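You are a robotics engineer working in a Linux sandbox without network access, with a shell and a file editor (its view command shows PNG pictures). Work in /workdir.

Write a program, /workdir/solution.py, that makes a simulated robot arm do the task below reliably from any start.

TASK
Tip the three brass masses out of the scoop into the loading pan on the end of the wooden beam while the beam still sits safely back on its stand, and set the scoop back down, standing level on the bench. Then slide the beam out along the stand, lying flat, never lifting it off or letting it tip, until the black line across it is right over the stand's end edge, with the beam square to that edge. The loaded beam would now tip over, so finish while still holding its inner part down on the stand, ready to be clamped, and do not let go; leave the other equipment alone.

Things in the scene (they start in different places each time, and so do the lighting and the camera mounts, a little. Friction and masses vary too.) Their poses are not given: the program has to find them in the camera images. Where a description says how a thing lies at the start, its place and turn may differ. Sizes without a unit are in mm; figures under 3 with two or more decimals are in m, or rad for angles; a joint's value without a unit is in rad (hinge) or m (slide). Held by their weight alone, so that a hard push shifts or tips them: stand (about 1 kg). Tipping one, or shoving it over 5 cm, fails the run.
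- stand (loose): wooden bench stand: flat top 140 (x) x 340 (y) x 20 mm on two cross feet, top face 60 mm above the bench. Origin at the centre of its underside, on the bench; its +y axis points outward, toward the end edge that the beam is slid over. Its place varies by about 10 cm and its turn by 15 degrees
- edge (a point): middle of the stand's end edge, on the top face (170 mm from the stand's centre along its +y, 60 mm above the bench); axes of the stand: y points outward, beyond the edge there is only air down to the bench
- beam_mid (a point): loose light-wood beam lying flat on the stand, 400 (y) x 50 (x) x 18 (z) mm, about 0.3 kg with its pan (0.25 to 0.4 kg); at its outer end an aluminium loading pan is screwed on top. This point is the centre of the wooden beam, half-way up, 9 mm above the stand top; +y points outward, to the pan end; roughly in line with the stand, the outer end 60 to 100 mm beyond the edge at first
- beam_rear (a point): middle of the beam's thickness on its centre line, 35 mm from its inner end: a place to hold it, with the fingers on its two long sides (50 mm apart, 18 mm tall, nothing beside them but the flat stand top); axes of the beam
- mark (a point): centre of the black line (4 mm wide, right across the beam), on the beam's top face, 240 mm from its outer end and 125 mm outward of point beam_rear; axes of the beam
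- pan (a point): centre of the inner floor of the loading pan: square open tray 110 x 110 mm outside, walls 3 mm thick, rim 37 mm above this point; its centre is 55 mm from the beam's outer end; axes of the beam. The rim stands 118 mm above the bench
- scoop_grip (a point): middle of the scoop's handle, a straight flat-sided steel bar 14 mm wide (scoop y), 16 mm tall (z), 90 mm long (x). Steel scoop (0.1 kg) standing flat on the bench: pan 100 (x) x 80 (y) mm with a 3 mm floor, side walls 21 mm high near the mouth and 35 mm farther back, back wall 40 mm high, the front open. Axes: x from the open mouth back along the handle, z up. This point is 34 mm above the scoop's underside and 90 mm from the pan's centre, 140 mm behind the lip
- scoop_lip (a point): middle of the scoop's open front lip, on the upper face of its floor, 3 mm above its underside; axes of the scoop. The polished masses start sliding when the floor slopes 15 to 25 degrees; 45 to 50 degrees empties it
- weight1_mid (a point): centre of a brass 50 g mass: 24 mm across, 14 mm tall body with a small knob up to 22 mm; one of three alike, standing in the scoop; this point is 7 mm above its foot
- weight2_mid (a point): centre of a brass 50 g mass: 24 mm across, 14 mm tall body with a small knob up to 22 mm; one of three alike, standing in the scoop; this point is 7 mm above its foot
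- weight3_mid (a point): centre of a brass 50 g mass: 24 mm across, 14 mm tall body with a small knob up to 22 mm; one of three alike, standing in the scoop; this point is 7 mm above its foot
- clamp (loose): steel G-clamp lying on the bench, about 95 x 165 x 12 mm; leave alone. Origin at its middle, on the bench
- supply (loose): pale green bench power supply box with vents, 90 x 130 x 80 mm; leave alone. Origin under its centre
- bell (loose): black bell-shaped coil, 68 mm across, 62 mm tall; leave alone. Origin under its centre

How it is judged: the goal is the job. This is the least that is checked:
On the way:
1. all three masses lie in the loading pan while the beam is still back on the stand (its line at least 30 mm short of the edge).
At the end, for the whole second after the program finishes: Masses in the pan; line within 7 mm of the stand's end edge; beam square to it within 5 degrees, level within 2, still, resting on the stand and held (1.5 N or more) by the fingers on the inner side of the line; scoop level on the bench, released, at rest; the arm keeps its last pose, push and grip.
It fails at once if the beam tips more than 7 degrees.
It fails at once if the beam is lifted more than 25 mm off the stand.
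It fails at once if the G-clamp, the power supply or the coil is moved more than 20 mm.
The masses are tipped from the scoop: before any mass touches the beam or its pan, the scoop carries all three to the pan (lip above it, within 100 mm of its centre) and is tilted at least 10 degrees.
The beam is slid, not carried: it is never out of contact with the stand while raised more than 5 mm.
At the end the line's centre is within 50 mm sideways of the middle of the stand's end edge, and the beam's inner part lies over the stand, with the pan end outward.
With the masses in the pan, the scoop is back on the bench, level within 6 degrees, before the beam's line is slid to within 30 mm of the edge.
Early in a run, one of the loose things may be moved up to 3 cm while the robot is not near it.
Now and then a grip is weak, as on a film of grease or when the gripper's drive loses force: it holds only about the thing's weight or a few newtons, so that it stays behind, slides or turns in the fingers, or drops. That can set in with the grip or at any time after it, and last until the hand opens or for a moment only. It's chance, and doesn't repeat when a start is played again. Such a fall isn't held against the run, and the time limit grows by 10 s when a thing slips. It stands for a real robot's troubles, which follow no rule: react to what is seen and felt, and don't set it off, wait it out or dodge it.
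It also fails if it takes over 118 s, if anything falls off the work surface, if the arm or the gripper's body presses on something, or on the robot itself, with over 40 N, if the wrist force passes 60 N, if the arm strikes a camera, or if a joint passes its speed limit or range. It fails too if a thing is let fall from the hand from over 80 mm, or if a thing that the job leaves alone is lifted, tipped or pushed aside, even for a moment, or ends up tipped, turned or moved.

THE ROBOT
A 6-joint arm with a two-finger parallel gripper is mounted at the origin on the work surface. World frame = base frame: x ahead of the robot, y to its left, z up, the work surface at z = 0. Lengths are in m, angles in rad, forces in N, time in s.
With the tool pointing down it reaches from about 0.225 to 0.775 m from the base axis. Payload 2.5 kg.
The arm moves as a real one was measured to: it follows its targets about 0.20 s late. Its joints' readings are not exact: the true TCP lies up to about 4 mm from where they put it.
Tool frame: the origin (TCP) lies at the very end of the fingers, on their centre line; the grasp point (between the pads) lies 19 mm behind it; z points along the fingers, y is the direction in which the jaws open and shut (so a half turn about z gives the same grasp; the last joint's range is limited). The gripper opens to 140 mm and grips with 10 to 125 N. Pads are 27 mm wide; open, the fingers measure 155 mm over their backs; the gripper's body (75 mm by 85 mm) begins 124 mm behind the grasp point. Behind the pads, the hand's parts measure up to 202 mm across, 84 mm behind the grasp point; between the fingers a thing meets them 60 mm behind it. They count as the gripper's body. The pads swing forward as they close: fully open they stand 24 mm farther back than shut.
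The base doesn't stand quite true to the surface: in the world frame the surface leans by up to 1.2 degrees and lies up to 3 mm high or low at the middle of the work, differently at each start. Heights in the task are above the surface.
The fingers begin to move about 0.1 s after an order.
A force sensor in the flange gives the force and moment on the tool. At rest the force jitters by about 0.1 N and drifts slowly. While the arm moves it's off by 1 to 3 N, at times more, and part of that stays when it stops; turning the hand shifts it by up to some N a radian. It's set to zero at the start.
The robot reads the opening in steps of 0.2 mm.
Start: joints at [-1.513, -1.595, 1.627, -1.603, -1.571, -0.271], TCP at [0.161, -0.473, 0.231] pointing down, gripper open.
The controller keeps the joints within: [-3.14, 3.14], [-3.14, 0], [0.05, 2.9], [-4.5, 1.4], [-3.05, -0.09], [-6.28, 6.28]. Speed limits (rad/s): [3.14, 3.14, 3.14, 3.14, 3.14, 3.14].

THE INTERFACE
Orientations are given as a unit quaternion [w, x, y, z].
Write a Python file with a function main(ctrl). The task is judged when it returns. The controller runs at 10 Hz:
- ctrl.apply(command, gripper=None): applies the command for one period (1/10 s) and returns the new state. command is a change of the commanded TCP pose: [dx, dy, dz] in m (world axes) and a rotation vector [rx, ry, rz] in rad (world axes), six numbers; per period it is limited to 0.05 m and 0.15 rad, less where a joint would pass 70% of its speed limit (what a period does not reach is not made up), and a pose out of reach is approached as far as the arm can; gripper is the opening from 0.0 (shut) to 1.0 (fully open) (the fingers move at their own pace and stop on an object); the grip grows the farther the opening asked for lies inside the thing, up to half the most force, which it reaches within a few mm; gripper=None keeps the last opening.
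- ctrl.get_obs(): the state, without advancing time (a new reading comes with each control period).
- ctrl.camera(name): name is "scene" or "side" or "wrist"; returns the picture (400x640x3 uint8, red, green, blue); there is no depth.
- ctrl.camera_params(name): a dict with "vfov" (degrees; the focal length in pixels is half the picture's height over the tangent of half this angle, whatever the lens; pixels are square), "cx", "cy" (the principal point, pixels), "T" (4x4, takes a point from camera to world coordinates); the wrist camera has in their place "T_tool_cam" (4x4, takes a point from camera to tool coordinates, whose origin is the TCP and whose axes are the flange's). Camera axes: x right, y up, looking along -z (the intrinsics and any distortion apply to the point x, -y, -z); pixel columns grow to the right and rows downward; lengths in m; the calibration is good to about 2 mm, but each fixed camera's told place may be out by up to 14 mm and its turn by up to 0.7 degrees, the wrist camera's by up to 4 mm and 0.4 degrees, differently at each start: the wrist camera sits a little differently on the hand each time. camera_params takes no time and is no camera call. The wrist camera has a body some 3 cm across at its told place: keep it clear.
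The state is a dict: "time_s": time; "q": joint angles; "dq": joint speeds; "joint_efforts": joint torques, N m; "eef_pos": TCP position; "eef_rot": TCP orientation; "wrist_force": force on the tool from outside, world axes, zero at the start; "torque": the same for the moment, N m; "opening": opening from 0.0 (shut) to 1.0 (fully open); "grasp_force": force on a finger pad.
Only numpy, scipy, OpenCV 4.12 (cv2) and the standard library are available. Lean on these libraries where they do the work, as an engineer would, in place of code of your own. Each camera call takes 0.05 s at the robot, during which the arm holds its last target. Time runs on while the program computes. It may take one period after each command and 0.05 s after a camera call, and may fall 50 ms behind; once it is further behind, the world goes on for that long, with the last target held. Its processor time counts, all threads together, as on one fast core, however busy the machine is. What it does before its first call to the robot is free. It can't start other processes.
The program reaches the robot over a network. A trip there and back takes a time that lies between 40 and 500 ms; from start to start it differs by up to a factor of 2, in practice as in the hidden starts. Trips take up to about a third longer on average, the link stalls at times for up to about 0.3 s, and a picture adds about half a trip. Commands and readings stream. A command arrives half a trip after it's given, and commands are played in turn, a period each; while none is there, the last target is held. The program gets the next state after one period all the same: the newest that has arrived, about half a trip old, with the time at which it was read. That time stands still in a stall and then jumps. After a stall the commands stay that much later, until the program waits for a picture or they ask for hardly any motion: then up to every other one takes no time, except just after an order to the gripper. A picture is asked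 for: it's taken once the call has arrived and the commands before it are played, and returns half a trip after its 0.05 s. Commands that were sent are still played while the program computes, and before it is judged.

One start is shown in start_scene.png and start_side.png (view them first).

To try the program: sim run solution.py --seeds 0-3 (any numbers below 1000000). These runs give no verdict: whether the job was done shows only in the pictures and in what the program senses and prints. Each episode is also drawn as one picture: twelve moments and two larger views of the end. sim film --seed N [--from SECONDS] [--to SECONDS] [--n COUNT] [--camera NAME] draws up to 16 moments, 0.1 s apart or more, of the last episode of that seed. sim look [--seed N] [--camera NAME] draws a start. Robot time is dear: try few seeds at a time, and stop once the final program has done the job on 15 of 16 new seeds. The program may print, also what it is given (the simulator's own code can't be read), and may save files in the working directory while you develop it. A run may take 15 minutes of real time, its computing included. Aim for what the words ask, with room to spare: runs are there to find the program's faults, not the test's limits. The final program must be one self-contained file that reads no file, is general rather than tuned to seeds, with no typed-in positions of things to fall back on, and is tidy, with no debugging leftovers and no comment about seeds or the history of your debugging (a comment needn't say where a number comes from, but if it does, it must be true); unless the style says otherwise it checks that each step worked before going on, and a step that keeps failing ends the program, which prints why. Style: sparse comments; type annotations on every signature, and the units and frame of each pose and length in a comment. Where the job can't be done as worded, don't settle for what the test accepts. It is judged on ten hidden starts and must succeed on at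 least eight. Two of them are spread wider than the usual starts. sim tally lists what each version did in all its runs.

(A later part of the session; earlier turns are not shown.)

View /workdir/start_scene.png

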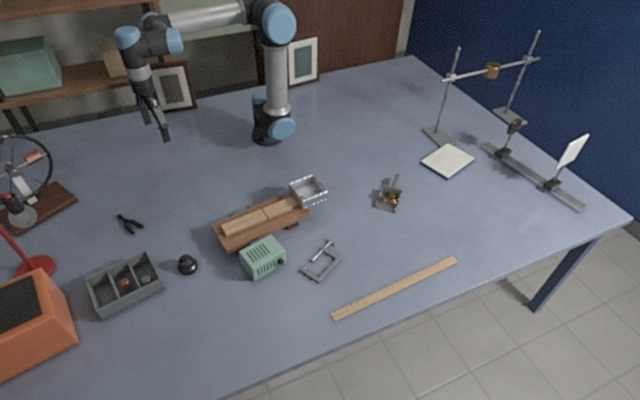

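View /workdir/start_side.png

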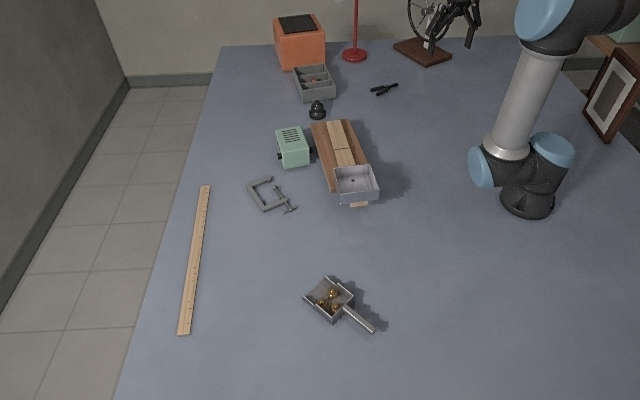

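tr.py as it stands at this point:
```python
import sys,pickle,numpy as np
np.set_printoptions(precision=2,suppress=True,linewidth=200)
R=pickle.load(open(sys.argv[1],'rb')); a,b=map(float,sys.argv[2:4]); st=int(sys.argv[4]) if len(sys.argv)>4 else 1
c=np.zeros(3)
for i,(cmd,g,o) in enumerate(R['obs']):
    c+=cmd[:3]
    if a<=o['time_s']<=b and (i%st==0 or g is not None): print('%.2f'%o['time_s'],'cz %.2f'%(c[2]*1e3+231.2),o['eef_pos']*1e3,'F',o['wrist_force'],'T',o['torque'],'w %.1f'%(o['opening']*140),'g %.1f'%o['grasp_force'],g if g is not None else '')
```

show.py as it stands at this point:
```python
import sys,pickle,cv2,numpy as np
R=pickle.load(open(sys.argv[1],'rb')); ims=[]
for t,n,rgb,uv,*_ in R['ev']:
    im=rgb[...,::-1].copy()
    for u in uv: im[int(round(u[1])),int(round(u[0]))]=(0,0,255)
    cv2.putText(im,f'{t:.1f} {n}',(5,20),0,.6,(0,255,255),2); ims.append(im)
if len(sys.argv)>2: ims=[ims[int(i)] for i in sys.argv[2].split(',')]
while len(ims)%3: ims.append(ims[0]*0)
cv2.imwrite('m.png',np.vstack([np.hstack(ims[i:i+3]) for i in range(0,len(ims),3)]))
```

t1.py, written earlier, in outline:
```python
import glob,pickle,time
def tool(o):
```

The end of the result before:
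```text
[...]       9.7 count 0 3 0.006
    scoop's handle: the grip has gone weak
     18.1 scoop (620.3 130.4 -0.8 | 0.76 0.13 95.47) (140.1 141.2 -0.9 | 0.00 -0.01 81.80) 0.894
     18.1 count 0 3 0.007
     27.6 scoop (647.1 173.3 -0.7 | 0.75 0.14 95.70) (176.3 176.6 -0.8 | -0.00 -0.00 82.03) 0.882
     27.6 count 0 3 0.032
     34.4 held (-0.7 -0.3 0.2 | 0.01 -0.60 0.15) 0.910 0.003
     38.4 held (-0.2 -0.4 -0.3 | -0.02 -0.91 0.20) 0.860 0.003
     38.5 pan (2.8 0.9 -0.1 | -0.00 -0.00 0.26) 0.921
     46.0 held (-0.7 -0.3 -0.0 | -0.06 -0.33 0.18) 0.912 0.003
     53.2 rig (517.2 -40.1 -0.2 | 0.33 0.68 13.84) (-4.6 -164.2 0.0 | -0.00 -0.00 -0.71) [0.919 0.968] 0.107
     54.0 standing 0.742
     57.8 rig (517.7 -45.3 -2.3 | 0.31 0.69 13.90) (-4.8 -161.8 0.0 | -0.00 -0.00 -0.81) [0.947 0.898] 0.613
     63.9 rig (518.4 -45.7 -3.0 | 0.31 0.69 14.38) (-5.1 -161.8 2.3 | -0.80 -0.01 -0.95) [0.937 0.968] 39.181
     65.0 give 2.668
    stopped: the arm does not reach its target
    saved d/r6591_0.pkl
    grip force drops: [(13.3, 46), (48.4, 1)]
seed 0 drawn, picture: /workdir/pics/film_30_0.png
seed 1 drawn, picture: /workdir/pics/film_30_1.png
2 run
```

```bash
cd /workdir; python3 tr.py d/r5206_1.pkl 38.2 59 2; echo; python3 tr.py d/r6591_0.pkl 12.5 15;echo; python3 tr.py d/r6591_0.pkl 58.5 69 2; python3 show.py d/r5206_1.pkl 4,6,7,8,9,10,11,12
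```

View /workdir/m.png

```text
38.34 cz 60.39 [ 463.37 -280.65   76.72] F [ -5.7  -16.85   0.4 ] T [-0.57  0.21  0.17] w 74.0 g 0.0 
38.54 cz 60.39 [ 463.23 -281.37   69.05] F [ -5.69 -16.77  -0.03] T [-0.6   0.21  0.16] w 74.0 g 0.0 
38.69 cz 60.39 [ 463.09 -281.84   63.47] F [ -5.67 -16.68  -0.64] T [-0.6   0.22  0.18] w 74.0 g 0.0 
38.94 cz 60.39 [ 463.08 -282.07   60.64] F [ -5.44 -16.47  -0.44] T [-0.6   0.21  0.17] w 74.0 g 0.0 0.25
39.14 cz 60.39 [ 463.06 -282.11   60.41] F [ -5.77 -16.39   0.12] T [-0.59  0.22  0.16] w 74.0 g 0.0 
39.27 cz 60.39 [ 463.1  -282.15   60.42] F [ -5.9  -16.39  -0.17] T [-0.58  0.23  0.16] w 74.0 g 0.0 
39.52 cz 60.39 [ 463.05 -282.61   61.14] F [-10.   -15.52   9.38] T [-0.22  2.14  0.27] w 47.2 g 64.4 
39.73 cz 60.39 [ 462.99 -282.6    61.06] F [-10.15 -15.56  11.74] T [-0.26  2.08  0.27] w 47.2 g 66.1 
40.77 cz 60.42 [ 463.   -282.61   61.05] F [-10.17 -15.57  11.66] T [-0.24  2.03  0.25] w 47.2 g 66.2 
40.93 cz 60.39 [ 463.01 -282.62   61.04] F [-10.03 -15.43  11.73] T [-0.23  2.03  0.26] w 47.2 g 66.2 
41.16 cz 60.39 [ 462.99 -282.37   61.09] F [ -7.64 -20.67   7.34] T [-1.86  1.2   0.43] w 47.2 g 64.9 
41.36 cz 60.38 [ 462.57 -279.58   61.14] F [ -5.86 -22.5    5.08] T [-2.45  0.41  0.33] w 47.2 g 64.7 
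41.56 cz 60.35 [ 461.51 -274.11   61.17] F [ -5.92 -22.25   6.16] T [-2.42  0.41  0.32] w 47.2 g 65.1 
41.73 cz 60.35 [ 460.81 -270.57   61.18] F [ -6.03 -22.3    6.17] T [-2.49  0.41  0.31] w 47.2 g 65.3 
41.97 cz 60.35 [ 460.48 -268.92   61.19] F [ -5.65 -22.84   6.48] T [-2.54  0.42  0.33] w 47.2 g 65.5 
42.14 cz 60.35 [ 460.49 -268.77   61.23] F [ -5.88 -22.69   6.47] T [-2.57  0.44  0.34] w 47.2 g 65.6 
42.36 cz 60.35 [ 460.47 -268.77   61.22] F [ -5.77 -23.06   6.46] T [-2.57  0.44  0.34] w 47.2 g 65.7 
42.55 cz 60.35 [ 460.44 -268.74   61.21] F [ -5.83 -22.8    6.71] T [-2.57  0.44  0.36] w 47.2 g 65.7 
42.76 cz 60.35 [ 460.43 -268.75   61.19] F [ -5.91 -22.87   6.55] T [-2.57  0.44  0.35] w 47.2 g 65.7 
42.93 cz 60.35 [ 460.44 -268.75   61.21] F [ -5.87 -22.7    6.59] T [-2.57  0.44  0.34] w 47.2 g 65.7 
43.10 cz 60.35 [ 460.47 -268.76   61.23] F [ -5.67 -23.11   6.58] T [-2.58  0.43  0.35] w 47.2 g 65.7 
43.34 cz 60.35 [ 460.44 -268.75   61.2 ] F [ -5.96 -22.95   6.46] T [-2.57  0.45  0.35] w 47.2 g 65.7 
43.56 cz 60.35 [ 460.44 -268.76   61.24] F [ -5.67 -22.67   6.8 ] T [-2.57  0.44  0.35] w 47.2 g 65.7 
43.69 cz 60.35 [ 460.43 -268.72   61.19] F [ -5.73 -22.74   6.63] T [-2.57  0.44  0.35] w 47.2 g 65.7 
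43.88 cz 60.35 [ 460.47 -268.76   61.24] F [ -5.75 -22.97   6.61] T [-2.57  0.44  0.35] w 47.2 g 65.7 
44.90 cz 60.38 [ 460.43 -268.75   61.18] F [ -6.06 -22.87   6.7 ] T [-2.57  0.45  0.36] w 47.2 g 65.7 
45.12 cz 60.47 [ 460.44 -268.73   61.17] F [ -5.8  -22.8    6.66] T [-2.57  0.43  0.35] w 47.2 g 65.7 
45.34 cz 60.57 [ 460.41 -268.25   61.19] F [ -6.05 -23.03   6.55] T [-2.66  0.47  0.25] w 47.2 g 65.4 
45.54 cz 60.66 [ 460.17 -264.36   61.23] F [ -5.83 -23.6    6.23] T [-2.66  0.42  0.21] w 47.2 g 65.3 
45.73 cz 60.76 [ 459.73 -257.31   61.29] F [ -5.98 -22.69   6.85] T [-2.61  0.41  0.2 ] w 47.2 g 65.3 
45.94 cz 60.85 [ 459.16 -247.86   61.36] F [ -5.69 -22.59   5.27] T [-2.51  0.4   0.19] w 47.2 g 65.0 
46.12 cz 60.93 [ 458.61 -239.35   61.39] F [ -6.16 -22.99   6.32] T [-2.52  0.41  0.19] w 47.2 g 65.0 
46.33 cz 61.02 [ 457.95 -228.74   61.49] F [ -6.12 -22.68   5.59] T [-2.5   0.41  0.2 ] w 47.2 g 65.0 
46.47 cz 61.10 [ 457.56 -222.23   61.6 ] F [ -5.2  -22.26   5.38] T [-2.52  0.41  0.2 ] w 47.2 g 65.0 
46.73 cz 61.19 [ 456.8  -209.6    61.74] F [ -6.41 -22.39   6.54] T [-2.57  0.43  0.21] w 47.2 g 65.4 
46.93 cz 61.29 [ 456.17 -199.4    61.82] F [ -5.8  -22.34   7.07] T [-2.56  0.44  0.2 ] w 47.2 g 65.5 
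47.12 cz 61.39 [ 455.56 -190.02   61.9 ] F [ -6.41 -22.5    7.41] T [-2.58  0.45  0.2 ] w 47.2 g 65.6 
47.34 cz 61.50 [ 454.91 -179.36   61.98] F [ -5.94 -22.94   7.41] T [-2.59  0.45  0.19] w 47.2 g 65.6 
47.51 cz 61.57 [ 454.41 -171.21   62.08] F [ -5.9  -23.32   7.45] T [-2.59  0.44  0.19] w 47.2 g 65.7 
47.71 cz 61.59 [ 453.8  -161.95   62.16] F [ -6.33 -22.88   7.33] T [-2.62  0.46  0.18] w 47.2 g 65.7 
47.93 cz 61.61 [ 453.17 -151.32   62.26] F [ -5.32 -22.48   7.43] T [-2.55  0.44  0.19] w 47.2 g 65.7 
48.12 cz 61.61 [ 452.72 -144.53   62.32] F [ -6.26 -22.64   7.26] T [-2.51  0.45  0.19] w 47.2 g 65.7 
48.27 cz 61.61 [ 452.52 -142.16   62.32] F [ -6.35 -22.62   7.6 ] T [-2.53  0.45  0.19] w 47.2 g 65.7 
48.54 cz 61.61 [ 452.45 -141.29   62.33] F [ -6.05 -22.87   7.38] T [-2.57  0.42  0.2 ] w 47.2 g 65.6 
48.73 cz 61.61 [ 452.49 -141.22   62.37] F [ -5.68 -22.82   7.39] T [-2.56  0.41  0.19] w 47.2 g 65.6 
48.93 cz 61.61 [ 452.47 -141.21   62.36] F [ -5.77 -22.86   7.44] T [-2.57  0.42  0.2 ] w 47.2 g 65.6 
49.12 cz 61.61 [ 452.51 -141.2    62.38] F [ -5.81 -22.89   7.37] T [-2.57  0.4   0.2 ] w 47.2 g 65.6 
49.31 cz 61.61 [ 452.49 -141.23   62.38] F [ -6.11 -22.78   7.27] T [-2.57  0.41  0.19] w 47.2 g 65.6 
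49.52 cz 61.61 [ 452.48 -141.22   62.37] F [ -5.86 -22.89   7.43] T [-2.56  0.4   0.19] w 47.2 g 65.6 
49.71 cz 61.61 [ 452.47 -141.22   62.37] F [ -5.87 -22.82   6.92] T [-2.56  0.4   0.2 ] w 47.2 g 65.6 
49.94 cz 61.61 [ 452.48 -141.26   62.4 ] F [ -5.88 -22.87   7.15] T [-2.56  0.4   0.2 ] w 47.2 g 65.6 
50.13 cz 61.61 [ 452.49 -141.24   62.39] F [ -5.69 -22.72   7.04] T [-2.56  0.41  0.2 ] w 47.2 g 65.6 
50.34 cz 61.61 [ 452.44 -141.22   62.37] F [ -5.88 -22.75   7.33] T [-2.57  0.4   0.2 ] w 47.2 g 65.6 
51.61 cz 61.53 [ 452.46 -141.21   62.36] F [ -5.78 -22.98   7.39] T [-2.56  0.41  0.2 ] w 47.2 g 65.6 
51.81 cz 61.13 [ 452.45 -141.22   62.37] F [ -5.77 -22.79   7.12] T [-2.56  0.41  0.21] w 47.2 g 65.6 
51.99 cz 60.89 [ 452.45 -141.22   62.38] F [ -5.05 -23.6    6.82] T [-2.73  0.15  0.22] w 47.2 g 65.6 
52.21 cz 60.89 [ 451.24 -140.16   62.38] F [ -2.37 -21.38   7.27] T [-2.18 -0.79  0.07] w 47.2 g 67.6 
52.41 cz 60.91 [ 447.47 -137.88   62.4 ] F [ -1.34 -21.56  11.27] T [-2.22 -1.1  -0.02] w 47.2 g 70.1 
52.53 cz 60.91 [ 445.56 -136.83   62.37] F [ -1.09 -21.71  12.49] T [-2.31 -1.17 -0.01] w 47.2 g 71.2 
52.77 cz 60.91 [ 444.5  -136.21   62.36] F [ -0.3  -21.7   12.81] T [-2.38 -1.26 -0.01] w 47.2 g 71.6 
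53.01 cz 60.91 [ 444.4  -136.16   62.37] F [ -0.52 -21.61  12.68] T [-2.38 -1.27 -0.03] w 47.2 g 71.6 
53.21 cz 60.91 [ 444.43 -136.16   62.41] F [ -0.14 -21.83  12.97] T [-2.38 -1.28 -0.03] w 47.2 g 71.5 
53.38 cz 60.91 [ 444.4  -136.17   62.4 ] F [ -0.49 -21.78  12.77] T [-2.38 -1.27 -0.03] w 47.2 g 71.5 
53.57 cz 60.91 [ 444.4  -136.17   62.37] F [ -0.4  -21.81  12.72] T [-2.39 -1.28 -0.03] w 47.2 g 71.5 
53.76 cz 60.91 [ 444.39 -136.16   62.38] F [ -0.36 -21.69  12.67] T [-2.39 -1.28 -0.03] w 47.2 g 71.5 
53.94 cz 60.91 [ 444.39 -136.16   62.37] F [ -0.36 -21.85  12.9 ] T [-2.39 -1.27 -0.03] w 47.2 g 71.5 
54.21 cz 60.91 [ 444.37 -136.14   62.37] F [ -0.48 -21.89  12.97] T [-2.39 -1.28 -0.01] w 47.2 g 71.5 
54.41 cz 60.91 [ 444.39 -136.16   62.39] F [ -0.51 -21.87  12.88] T [-2.39 -1.28 -0.04] w 47.2 g 71.5 
54.56 cz 60.91 [ 444.38 -136.13   62.36] F [ -0.3  -21.67  12.84] T [-2.38 -1.27 -0.03] w 47.2 g 71.5 
54.80 cz 60.91 [ 444.39 -136.18   62.38] F [ -0.41 -21.8   12.84] T [-2.39 -1.28 -0.03] w 47.2 g 71.5 
55.01 cz 60.91 [ 444.4  -136.19   62.4 ] F [ -0.37 -21.85  12.8 ] T [-2.39 -1.26 -0.01] w 47.2 g 71.5 
55.20 cz 60.91 [ 444.37 -136.13   62.35] F [ -0.33 -21.75  12.86] T [-2.39 -1.27 -0.02] w 47.2 g 71.5 
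55.39 cz 60.91 [ 444.39 -136.13   62.37] F [ -0.49 -21.69  13.01] T [-2.38 -1.27 -0.03] w 47.2 g 71.5 
55.60 cz 60.91 [ 444.38 -136.15   62.36] F [ -0.38 -21.78  12.72] T [-2.38 -1.27 -0.03] w 47.2 g 71.5 
55.77 cz 60.91 [ 444.4  -136.17   62.39] F [ -0.51 -21.72  12.77] T [-2.39 -1.28 -0.03] w 47.2 g 71.5 
56.00 cz 60.91 [ 444.4  -136.16   62.37] F [ -0.18 -21.87  12.91] T [-2.38 -1.27 -0.03] w 47.2 g 71.5 
56.20 cz 60.91 [ 444.39 -136.16   62.37] F [ -0.31 -21.81  12.72] T [-2.39 -1.27 -0.04] w 47.2 g 71.5 
56.41 cz 60.91 [ 444.39 -136.15   62.36] F [ -0.45 -21.91  12.88] T [-2.39 -1.26 -0.02] w 47.2 g 71.5 
57.65 cz 59.76 [ 444.38 -136.18   62.38] F [ -0.22 -21.79  12.85] T [-2.39 -1.27 -0.03] w 47.2 g 71.5 
57.88 cz 56.95 [ 444.39 -136.16   62.39] F [ -0.27 -21.78  12.69] T [-2.38 -1.27 -0.02] w 47.2 g 71.5 
58.10 cz 53.71 [ 444.39 -136.17   62.33] F [ -0.6  -21.24  16.12] T [-2.26 -1.08  0.08] w 47.2 g 73.5 

12.58 cz 20.13 [610.87 224.91  20.15] F [-1.06 -0.5   0.19] T [-0.   -0.01 -0.01] w 40.0 g 0.0 
12.72 cz 20.13 [610.87 224.92  20.12] F [-1.22 -0.55  0.5 ] T [-0.01 -0.02 -0.01] w 40.0 g 0.0 
12.81 cz 20.13 [610.86 224.9   20.1 ] F [-1.14 -0.45  0.51] T [-0.   -0.02 -0.02] w 40.0 g 0.0 
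12.91 cz 20.13 [610.89 224.87  20.15] F [-1.19 -0.57  0.32] T [ 0.01 -0.02 -0.01] w 40.0 g 0.0 
13.02 cz 20.13 [610.85 224.91  20.11] F [-1.07 -0.7   0.41] T [ 0.   -0.01 -0.01] w 17.7 g 0.0 
13.12 cz 20.13 [610.98 224.85  20.33] F [-1.41 -0.95  2.82] T [-0.22  0.19 -0.03] w 11.1 g 63.5 
13.22 cz 20.13 [610.99 224.85  20.32] F [-1.39 -1.16  3.  ] T [-0.21  0.2  -0.03] w 11.1 g 63.5 
13.31 cz 20.13 [611.   224.85  20.35] F [-1.33 -1.28  1.41] T [-0.22  0.13 -0.03] w 12.1 g 46.2 
13.40 cz 20.13 [611.   224.87  20.27] F [-1.08 -0.77  1.54] T [-0.08  0.01 -0.03] w 12.7 g 27.6 
13.48 cz 20.13 [610.97 224.9   20.26] F [-1.05 -0.91  1.42] T [-0.08  0.01 -0.03] w 12.7 g 27.1 
13.60 cz 20.13 [610.96 224.87  20.25] F [-1.04 -0.69  1.59] T [-0.08  0.02 -0.02] w 12.7 g 27.1 
13.72 cz 23.73 [610.96 224.88  20.24] F [-1.44 -0.93  1.39] T [-0.08  0.01 -0.02] w 12.7 g 27.1 
13.82 cz 23.73 [610.95 224.87  20.24] F [-1.08 -0.62  1.4 ] T [-0.08  0.01 -0.02] w 12.7 g 27.1 0.2857142857142857
13.91 cz 23.73 [610.97 224.9   20.25] F [-0.95 -0.87  1.5 ] T [-0.08  0.02 -0.03] w 12.7 g 27.1 
13.99 cz 23.73 [610.95 224.89  20.25] F [-0.8  -0.76  1.51] T [-0.07  0.01 -0.02] w 12.7 g 27.1 
14.03 cz 23.73 [611.01 224.87  20.27] F [-0.82 -0.95  1.35] T [-0.07  0.02 -0.03] w 12.7 g 27.1 
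14.21 cz 23.73 [610.98 224.9   20.24] F [-1.14 -0.69  1.52] T [-0.08  0.01 -0.04] w 12.7 g 27.1 
14.30 cz 23.73 [610.93 224.86  20.33] F [-0.92 -0.65 -0.87] T [-0.02 -0.04 -0.01] w 12.7 g 26.9 
14.42 cz 23.73 [610.77 224.83  21.61] F [-1.35 -0.85 -1.46] T [-0.08 -0.02 -0.01] w 12.7 g 26.7 
14.52 cz 23.73 [610.9  224.94  22.9 ] F [-1.34 -0.35  0.02] T [ 0.02 -0.02 -0.02] w 35.2 g 0.0 
14.60 cz 23.73 [610.89 224.92  23.39] F [-1.02 -0.39 -0.17] T [ 0.   -0.02 -0.02] w 40.0 g 0.0 
14.70 cz 31.23 [610.9  224.95  23.59] F [-0.8  -0.35 -0.1 ] T [-0.   -0.01 -0.03] w 40.0 g 0.0 
14.81 cz 46.23 [610.87 224.94  23.68] F [-0.98 -0.55 -0.31] T [ 0.   -0.02 -0.02] w 40.0 g 0.0 
14.90 cz 68.73 [610.88 224.91  23.71] F [-1.09 -0.23 -0.19] T [ 0.01 -0.02 -0.  ] w 40.0 g 0.0 
14.98 cz 98.73 [610.89 224.92  23.73] F [-1.01 -0.17 -0.08] T [ 0.01 -0.02 -0.02] w 40.0 g 0.0 

58.54 cz 74.36 [ 537.06 -143.08   99.65] F [-6.62 10.03  0.8 ] T [0.06 0.   0.12] w 74.0 g 0.0 
58.74 cz 66.72 [ 537.03 -143.51   93.91] F [-6.53  9.77  0.43] T [0.05 0.   0.13] w 74.0 g 0.0 
58.94 cz 59.08 [ 536.97 -143.95   86.78] F [-6.47 10.5   0.68] T [ 0.07 -0.01  0.13] w 74.0 g 0.0 
59.14 cz 59.08 [ 536.92 -144.48   79.24] F [-6.42 10.2   0.51] T [ 0.07 -0.01  0.12] w 74.0 g 0.0 
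59.34 cz 59.08 [ 536.86 -145.03   71.64] F [-6.65 10.11  0.63] T [0.06 0.01 0.13] w 74.0 g 0.0 
59.47 cz 59.08 [ 536.81 -145.37   66.82] F [-6.18  9.9   0.42] T [ 0.06 -0.    0.11] w 74.0 g 0.0 
59.75 cz 59.08 [ 536.68 -145.81   59.78] F [-6.6  10.04  0.15] T [0.06 0.   0.11] w 74.0 g 0.0 
59.85 cz 59.08 [ 536.72 -145.86   59.34] F [-6.74 10.06  0.39] T [0.06 0.01 0.12] w 74.0 g 0.0 0.25
59.94 cz 59.08 [ 536.7  -145.87   59.16] F [-6.39  9.96  0.02] T [0.07 0.   0.12] w 74.0 g 0.0 
60.15 cz 59.08 [ 536.71 -145.86   59.08] F [-6.57  9.99  0.15] T [0.06 0.   0.12] w 74.0 g 0.0 
60.32 cz 59.08 [ 536.73 -145.87   59.08] F [-6.61 10.11  0.21] T [0.07 0.01 0.12] w 74.0 g 0.0 
60.52 cz 59.08 [ 537.81 -146.78   61.39] F [-15.91   9.43  43.26] T [ 0.58  3.9  -0.04] w 50.1 g 19.8 
60.74 cz 59.08 [ 538.12 -147.02   61.99] F [-13.44  12.19  39.5 ] T [0.6  3.29 0.2 ] w 47.2 g 78.9 
60.92 cz 59.08 [ 538.08 -146.97   61.94] F [-13.25  12.07  39.77] T [0.59 3.29 0.21] w 47.2 g 78.9 
61.14 cz 59.08 [ 538.08 -146.98   61.96] F [-13.29  12.17  39.36] T [0.58 3.29 0.21] w 47.2 g 78.9 
61.32 cz 59.08 [ 538.08 -147.     61.96] F [-13.41  12.26  39.53] T [0.59 3.29 0.21] w 47.2 g 78.9 
61.54 cz 59.08 [ 538.1  -147.01   61.96] F [-13.46  12.07  39.39] T [0.59 3.29 0.19] w 47.2 g 78.9 
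61.75 cz 59.08 [ 538.09 -146.99   61.98] F [-13.37  11.97  39.56] T [0.59 3.29 0.21] w 47.2 g 78.9 
61.95 cz 59.08 [ 538.11 -147.01   61.99] F [-13.4   11.9   39.34] T [0.59 3.3  0.2 ] w 47.2 g 78.9 
62.14 cz 59.08 [ 538.11 -146.99   61.97] F [-13.65  11.94  39.38] T [0.59 3.29 0.2 ] w 47.2 g 78.9 
62.34 cz 59.08 [ 538.12 -147.     62.  ] F [-13.44  12.13  39.55] T [0.59 3.29 0.2 ] w 47.2 g 78.9 
62.54 cz 59.08 [ 538.1  -147.01   61.97] F [-13.19  12.04  39.46] T [0.59 3.29 0.2 ] w 47.2 g 78.9 
62.72 cz 59.08 [ 538.1  -146.97   61.95] F [-13.32  12.13  39.66] T [0.59 3.3  0.21] w 47.2 g 78.9 
63.93 cz 59.14 [ 538.09 -147.     61.99] F [-13.28  12.27  39.16] T [0.59 3.29 0.2 ] w 47.2 g 78.9 
64.15 cz 58.70 [ 538.08 -146.98   61.94] F [-13.25  12.04  39.35] T [0.59 3.29 0.21] w 47.2 g 78.9 
64.36 cz 57.88 [ 538.11 -146.97   61.98] F [-13.23  12.37  39.39] T [0.6  3.3  0.21] w 47.2 g 78.9 
64.53 cz 57.83 [ 538.13 -146.83   61.98] F [-12.4   10.78  38.04] T [0.16 2.97 0.2 ] w 47.2 g 78.3 
64.73 cz 58.29 [ 538.08 -146.11   61.95] F [-6.75 -0.97 31.32] T [-3.7   1.13  0.31] w 47.2 g 75.2 
64.95 cz 58.69 [ 538.12 -142.46   61.92] F [-4.87 -2.   36.39] T [-4.03  0.69  0.25] w 47.2 g 77.5 
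65.08 cz 58.69 [ 538.   -139.37   61.9 ] F [-4.34 -2.67 40.  ] T [-4.34  0.63  0.25] w 47.4 g 79.2 
65.33 cz 58.69 [ 537.7  -135.76   61.92] F [-3.68 -2.28 40.1 ] T [-4.43  0.38  0.26] w 47.4 g 80.0 
65.56 cz 58.69 [ 537.45 -134.9    61.96] F [-2.84 -1.37 35.17] T [-4.11 -0.06  0.28] w 47.2 g 78.9 
65.74 cz 58.69 [ 537.37 -134.57   62.04] F [-2.75 -0.53 32.98] T [-3.9  -0.27  0.27] w 47.2 g 78.1 
65.92 cz 58.69 [ 537.34 -134.53   62.03] F [-2.91 -0.65 32.46] T [-3.87 -0.31  0.26] w 47.2 g 77.9 
66.15 cz 58.69 [ 537.32 -134.49   62.  ] F [-2.81 -0.58 32.29] T [-3.86 -0.32  0.26] w 47.2 g 77.9 
66.35 cz 58.69 [ 537.33 -134.5    62.  ] F [-2.64 -0.38 32.37] T [-3.87 -0.32  0.25] w 47.2 g 77.9 
66.55 cz 58.69 [ 537.33 -134.51   62.05] F [-2.73 -0.65 32.47] T [-3.86 -0.32  0.26] w 47.2 g 77.9 
66.76 cz 58.69 [ 537.33 -134.54   62.  ] F [-2.77 -0.51 32.44] T [-3.87 -0.32  0.27] w 47.2 g 77.9 
66.95 cz 58.69 [ 537.33 -134.54   62.01] F [-2.69 -0.65 32.26] T [-3.87 -0.32  0.25] w 47.2 g 77.9
```

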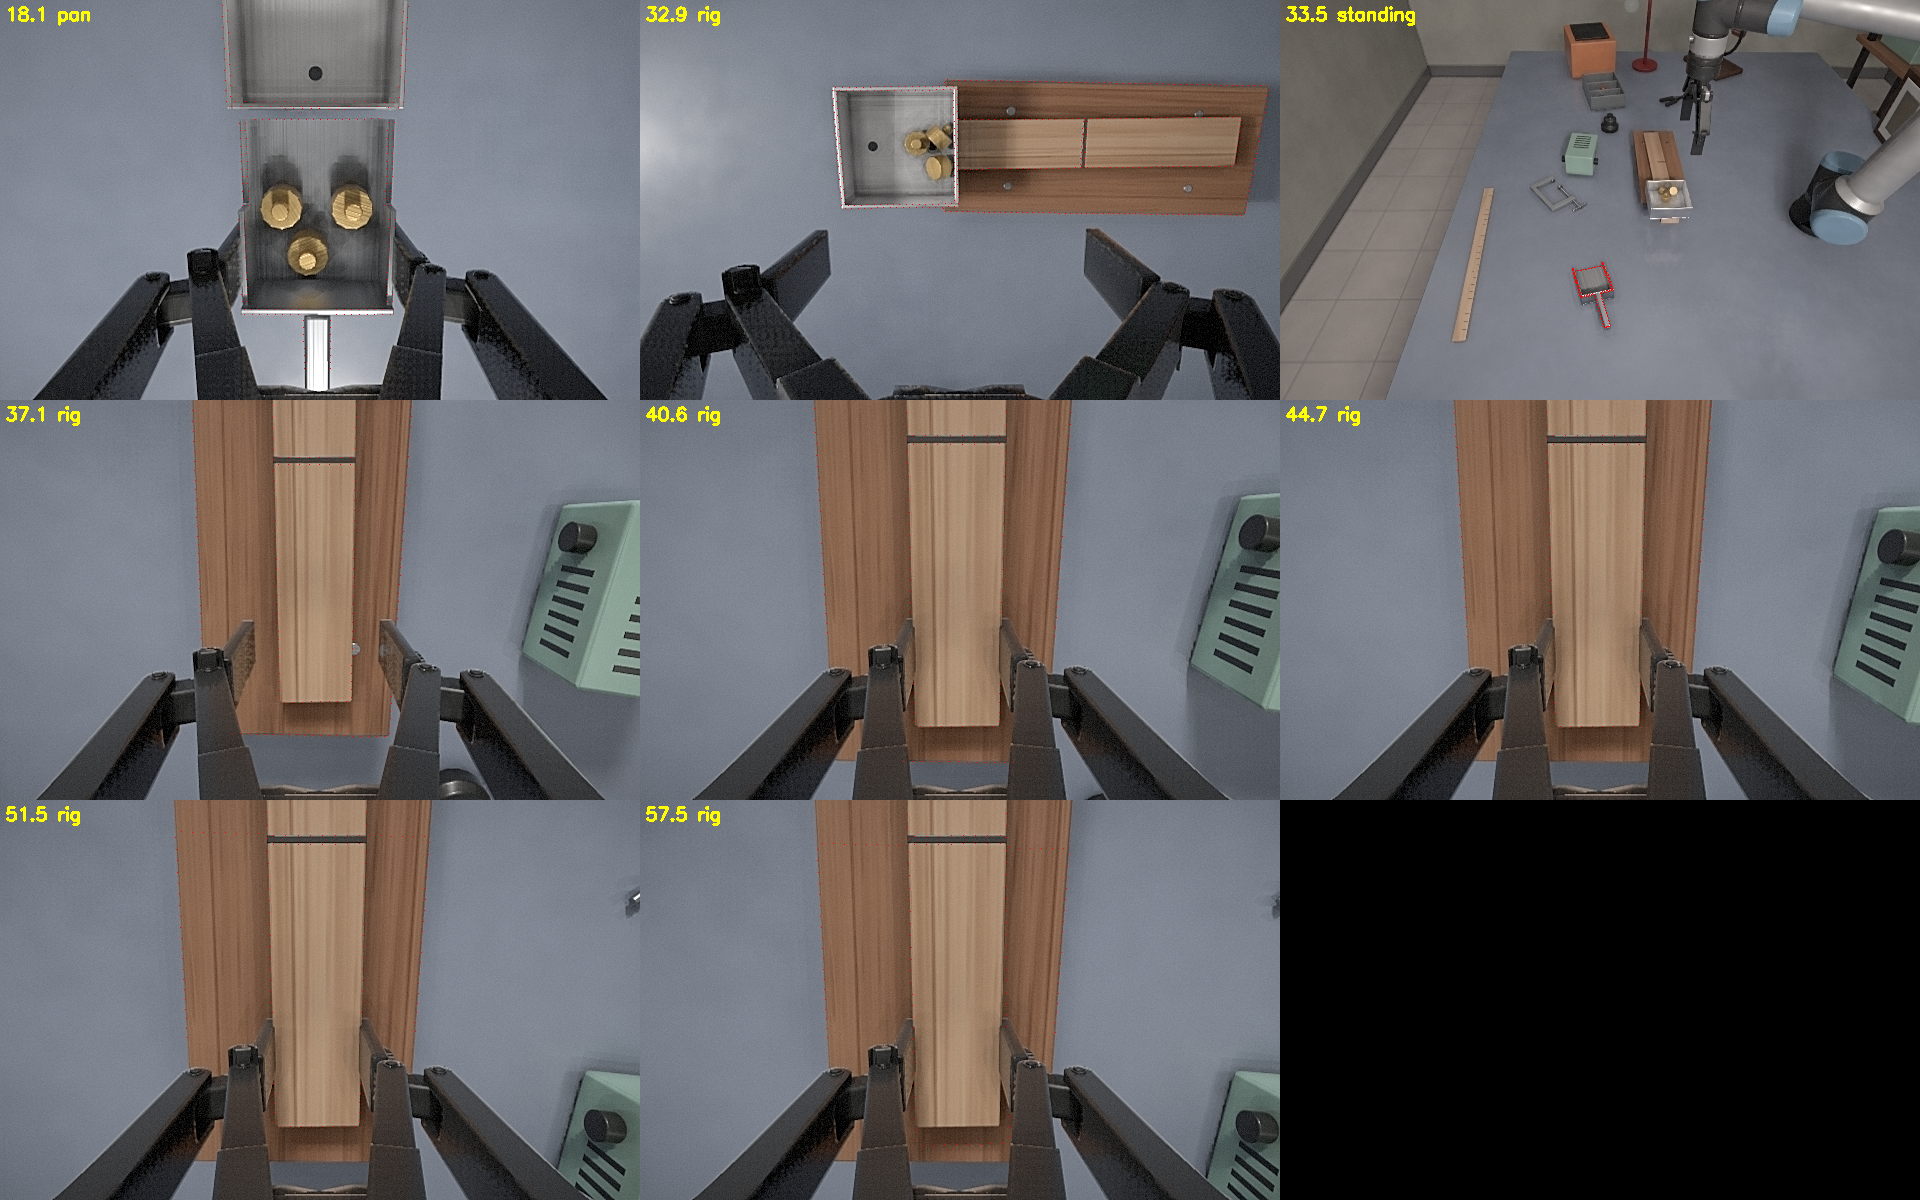

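```bash
cd /workdir; cat > t3.py <<'E'
from t1 import *
def pads(w,z):
    y=w/2
    return Shape([box((-PAD_X, PAD_X), (s * y, s * (y+.0075)), (-.08, z)) for s in SIDES],
    [edge for s in SIDES for edge in (((-PAD_X, s * y, z), (PAD_X, s * y, z)),((PAD_X, s * y, z), (PAD_X, s * (y+.006), z)),((-PAD_X, s * y, z), (-PAD_X, s * y, z-.02)))],spacing=0.0015)
for f in ('d/r5206_1.pkl','d/r6591_0.pkl'):
  R=pickle.load(open(f,'rb'))
  for n,im,o in R['pics']:
    if n!='wrist' or o['grasp_force']>1: continue
    w=o['opening']*.14
    p=Picture(im,R['prm']['wrist'],R['prm']['wrist']['T_tool_cam']); S=pads(w,-tip_setback(w))
    g=refine_one(p,S,search(p,S,np.eye(4),.007,.001),(.004,.004,.01,1e-4,1e-4,.005))
    print(round(w*1e3,1),gap(np.eye(4),g)*1e3,agreement(p,(S,g)))
E
python3 t3.py; sim film --seed 1 --from 59.5 --to 61 --n 4 --camera side
```

```text
140.1 [-1.3807  1.8511 -1.9792  0.0004 -0.0004 -3.1926] 0.9772874617939744
140.1 [-1.311   1.9258 -2.3596  0.0004 -0.0004 -2.6367] 0.9681740572539599
104.1 [-1.5036  1.8265 -2.3649  0.0003 -0.0004 -1.9124] 0.9760707538035965
139.9 [-1.2083  1.873  -2.628   0.0004 -0.0004 -3.2889] 0.9685220432430715
74.0 [-2.0077  1.7319 -2.5204  0.0003 -0.0003 -3.1127] 0.9550280852795282
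140.1 [-0.6481 -1.6249 -1.8153  0.0001 -0.0005 -1.6926] 0.9472018280665256
140.1 [-0.4116 -1.7046 -1.1047  0.0002 -0.0001 -0.4347] 0.8899874260036531
104.1 [-0.7424 -1.6969 -2.0563  0.0002 -0.0004 -2.9055] 0.9698243287799744
104.1 [-0.743  -1.6835 -2.109   0.0002 -0.0004 -3.0575] 0.9695917842621117
104.1 [-0.761  -1.6949 -2.0435  0.0003 -0.0004 -2.9614] 0.9695890660619969
139.9 [-0.3017 -1.6882 -1.3793  0.0005 -0.0001 -0.072 ] 0.9016857076737571
74.0 [-0.1649 -1.7808 -4.3874  0.0002 -0.0003 -1.4326] 0.8588545721766476
picture: /workdir/pics/part_0_1.png
```

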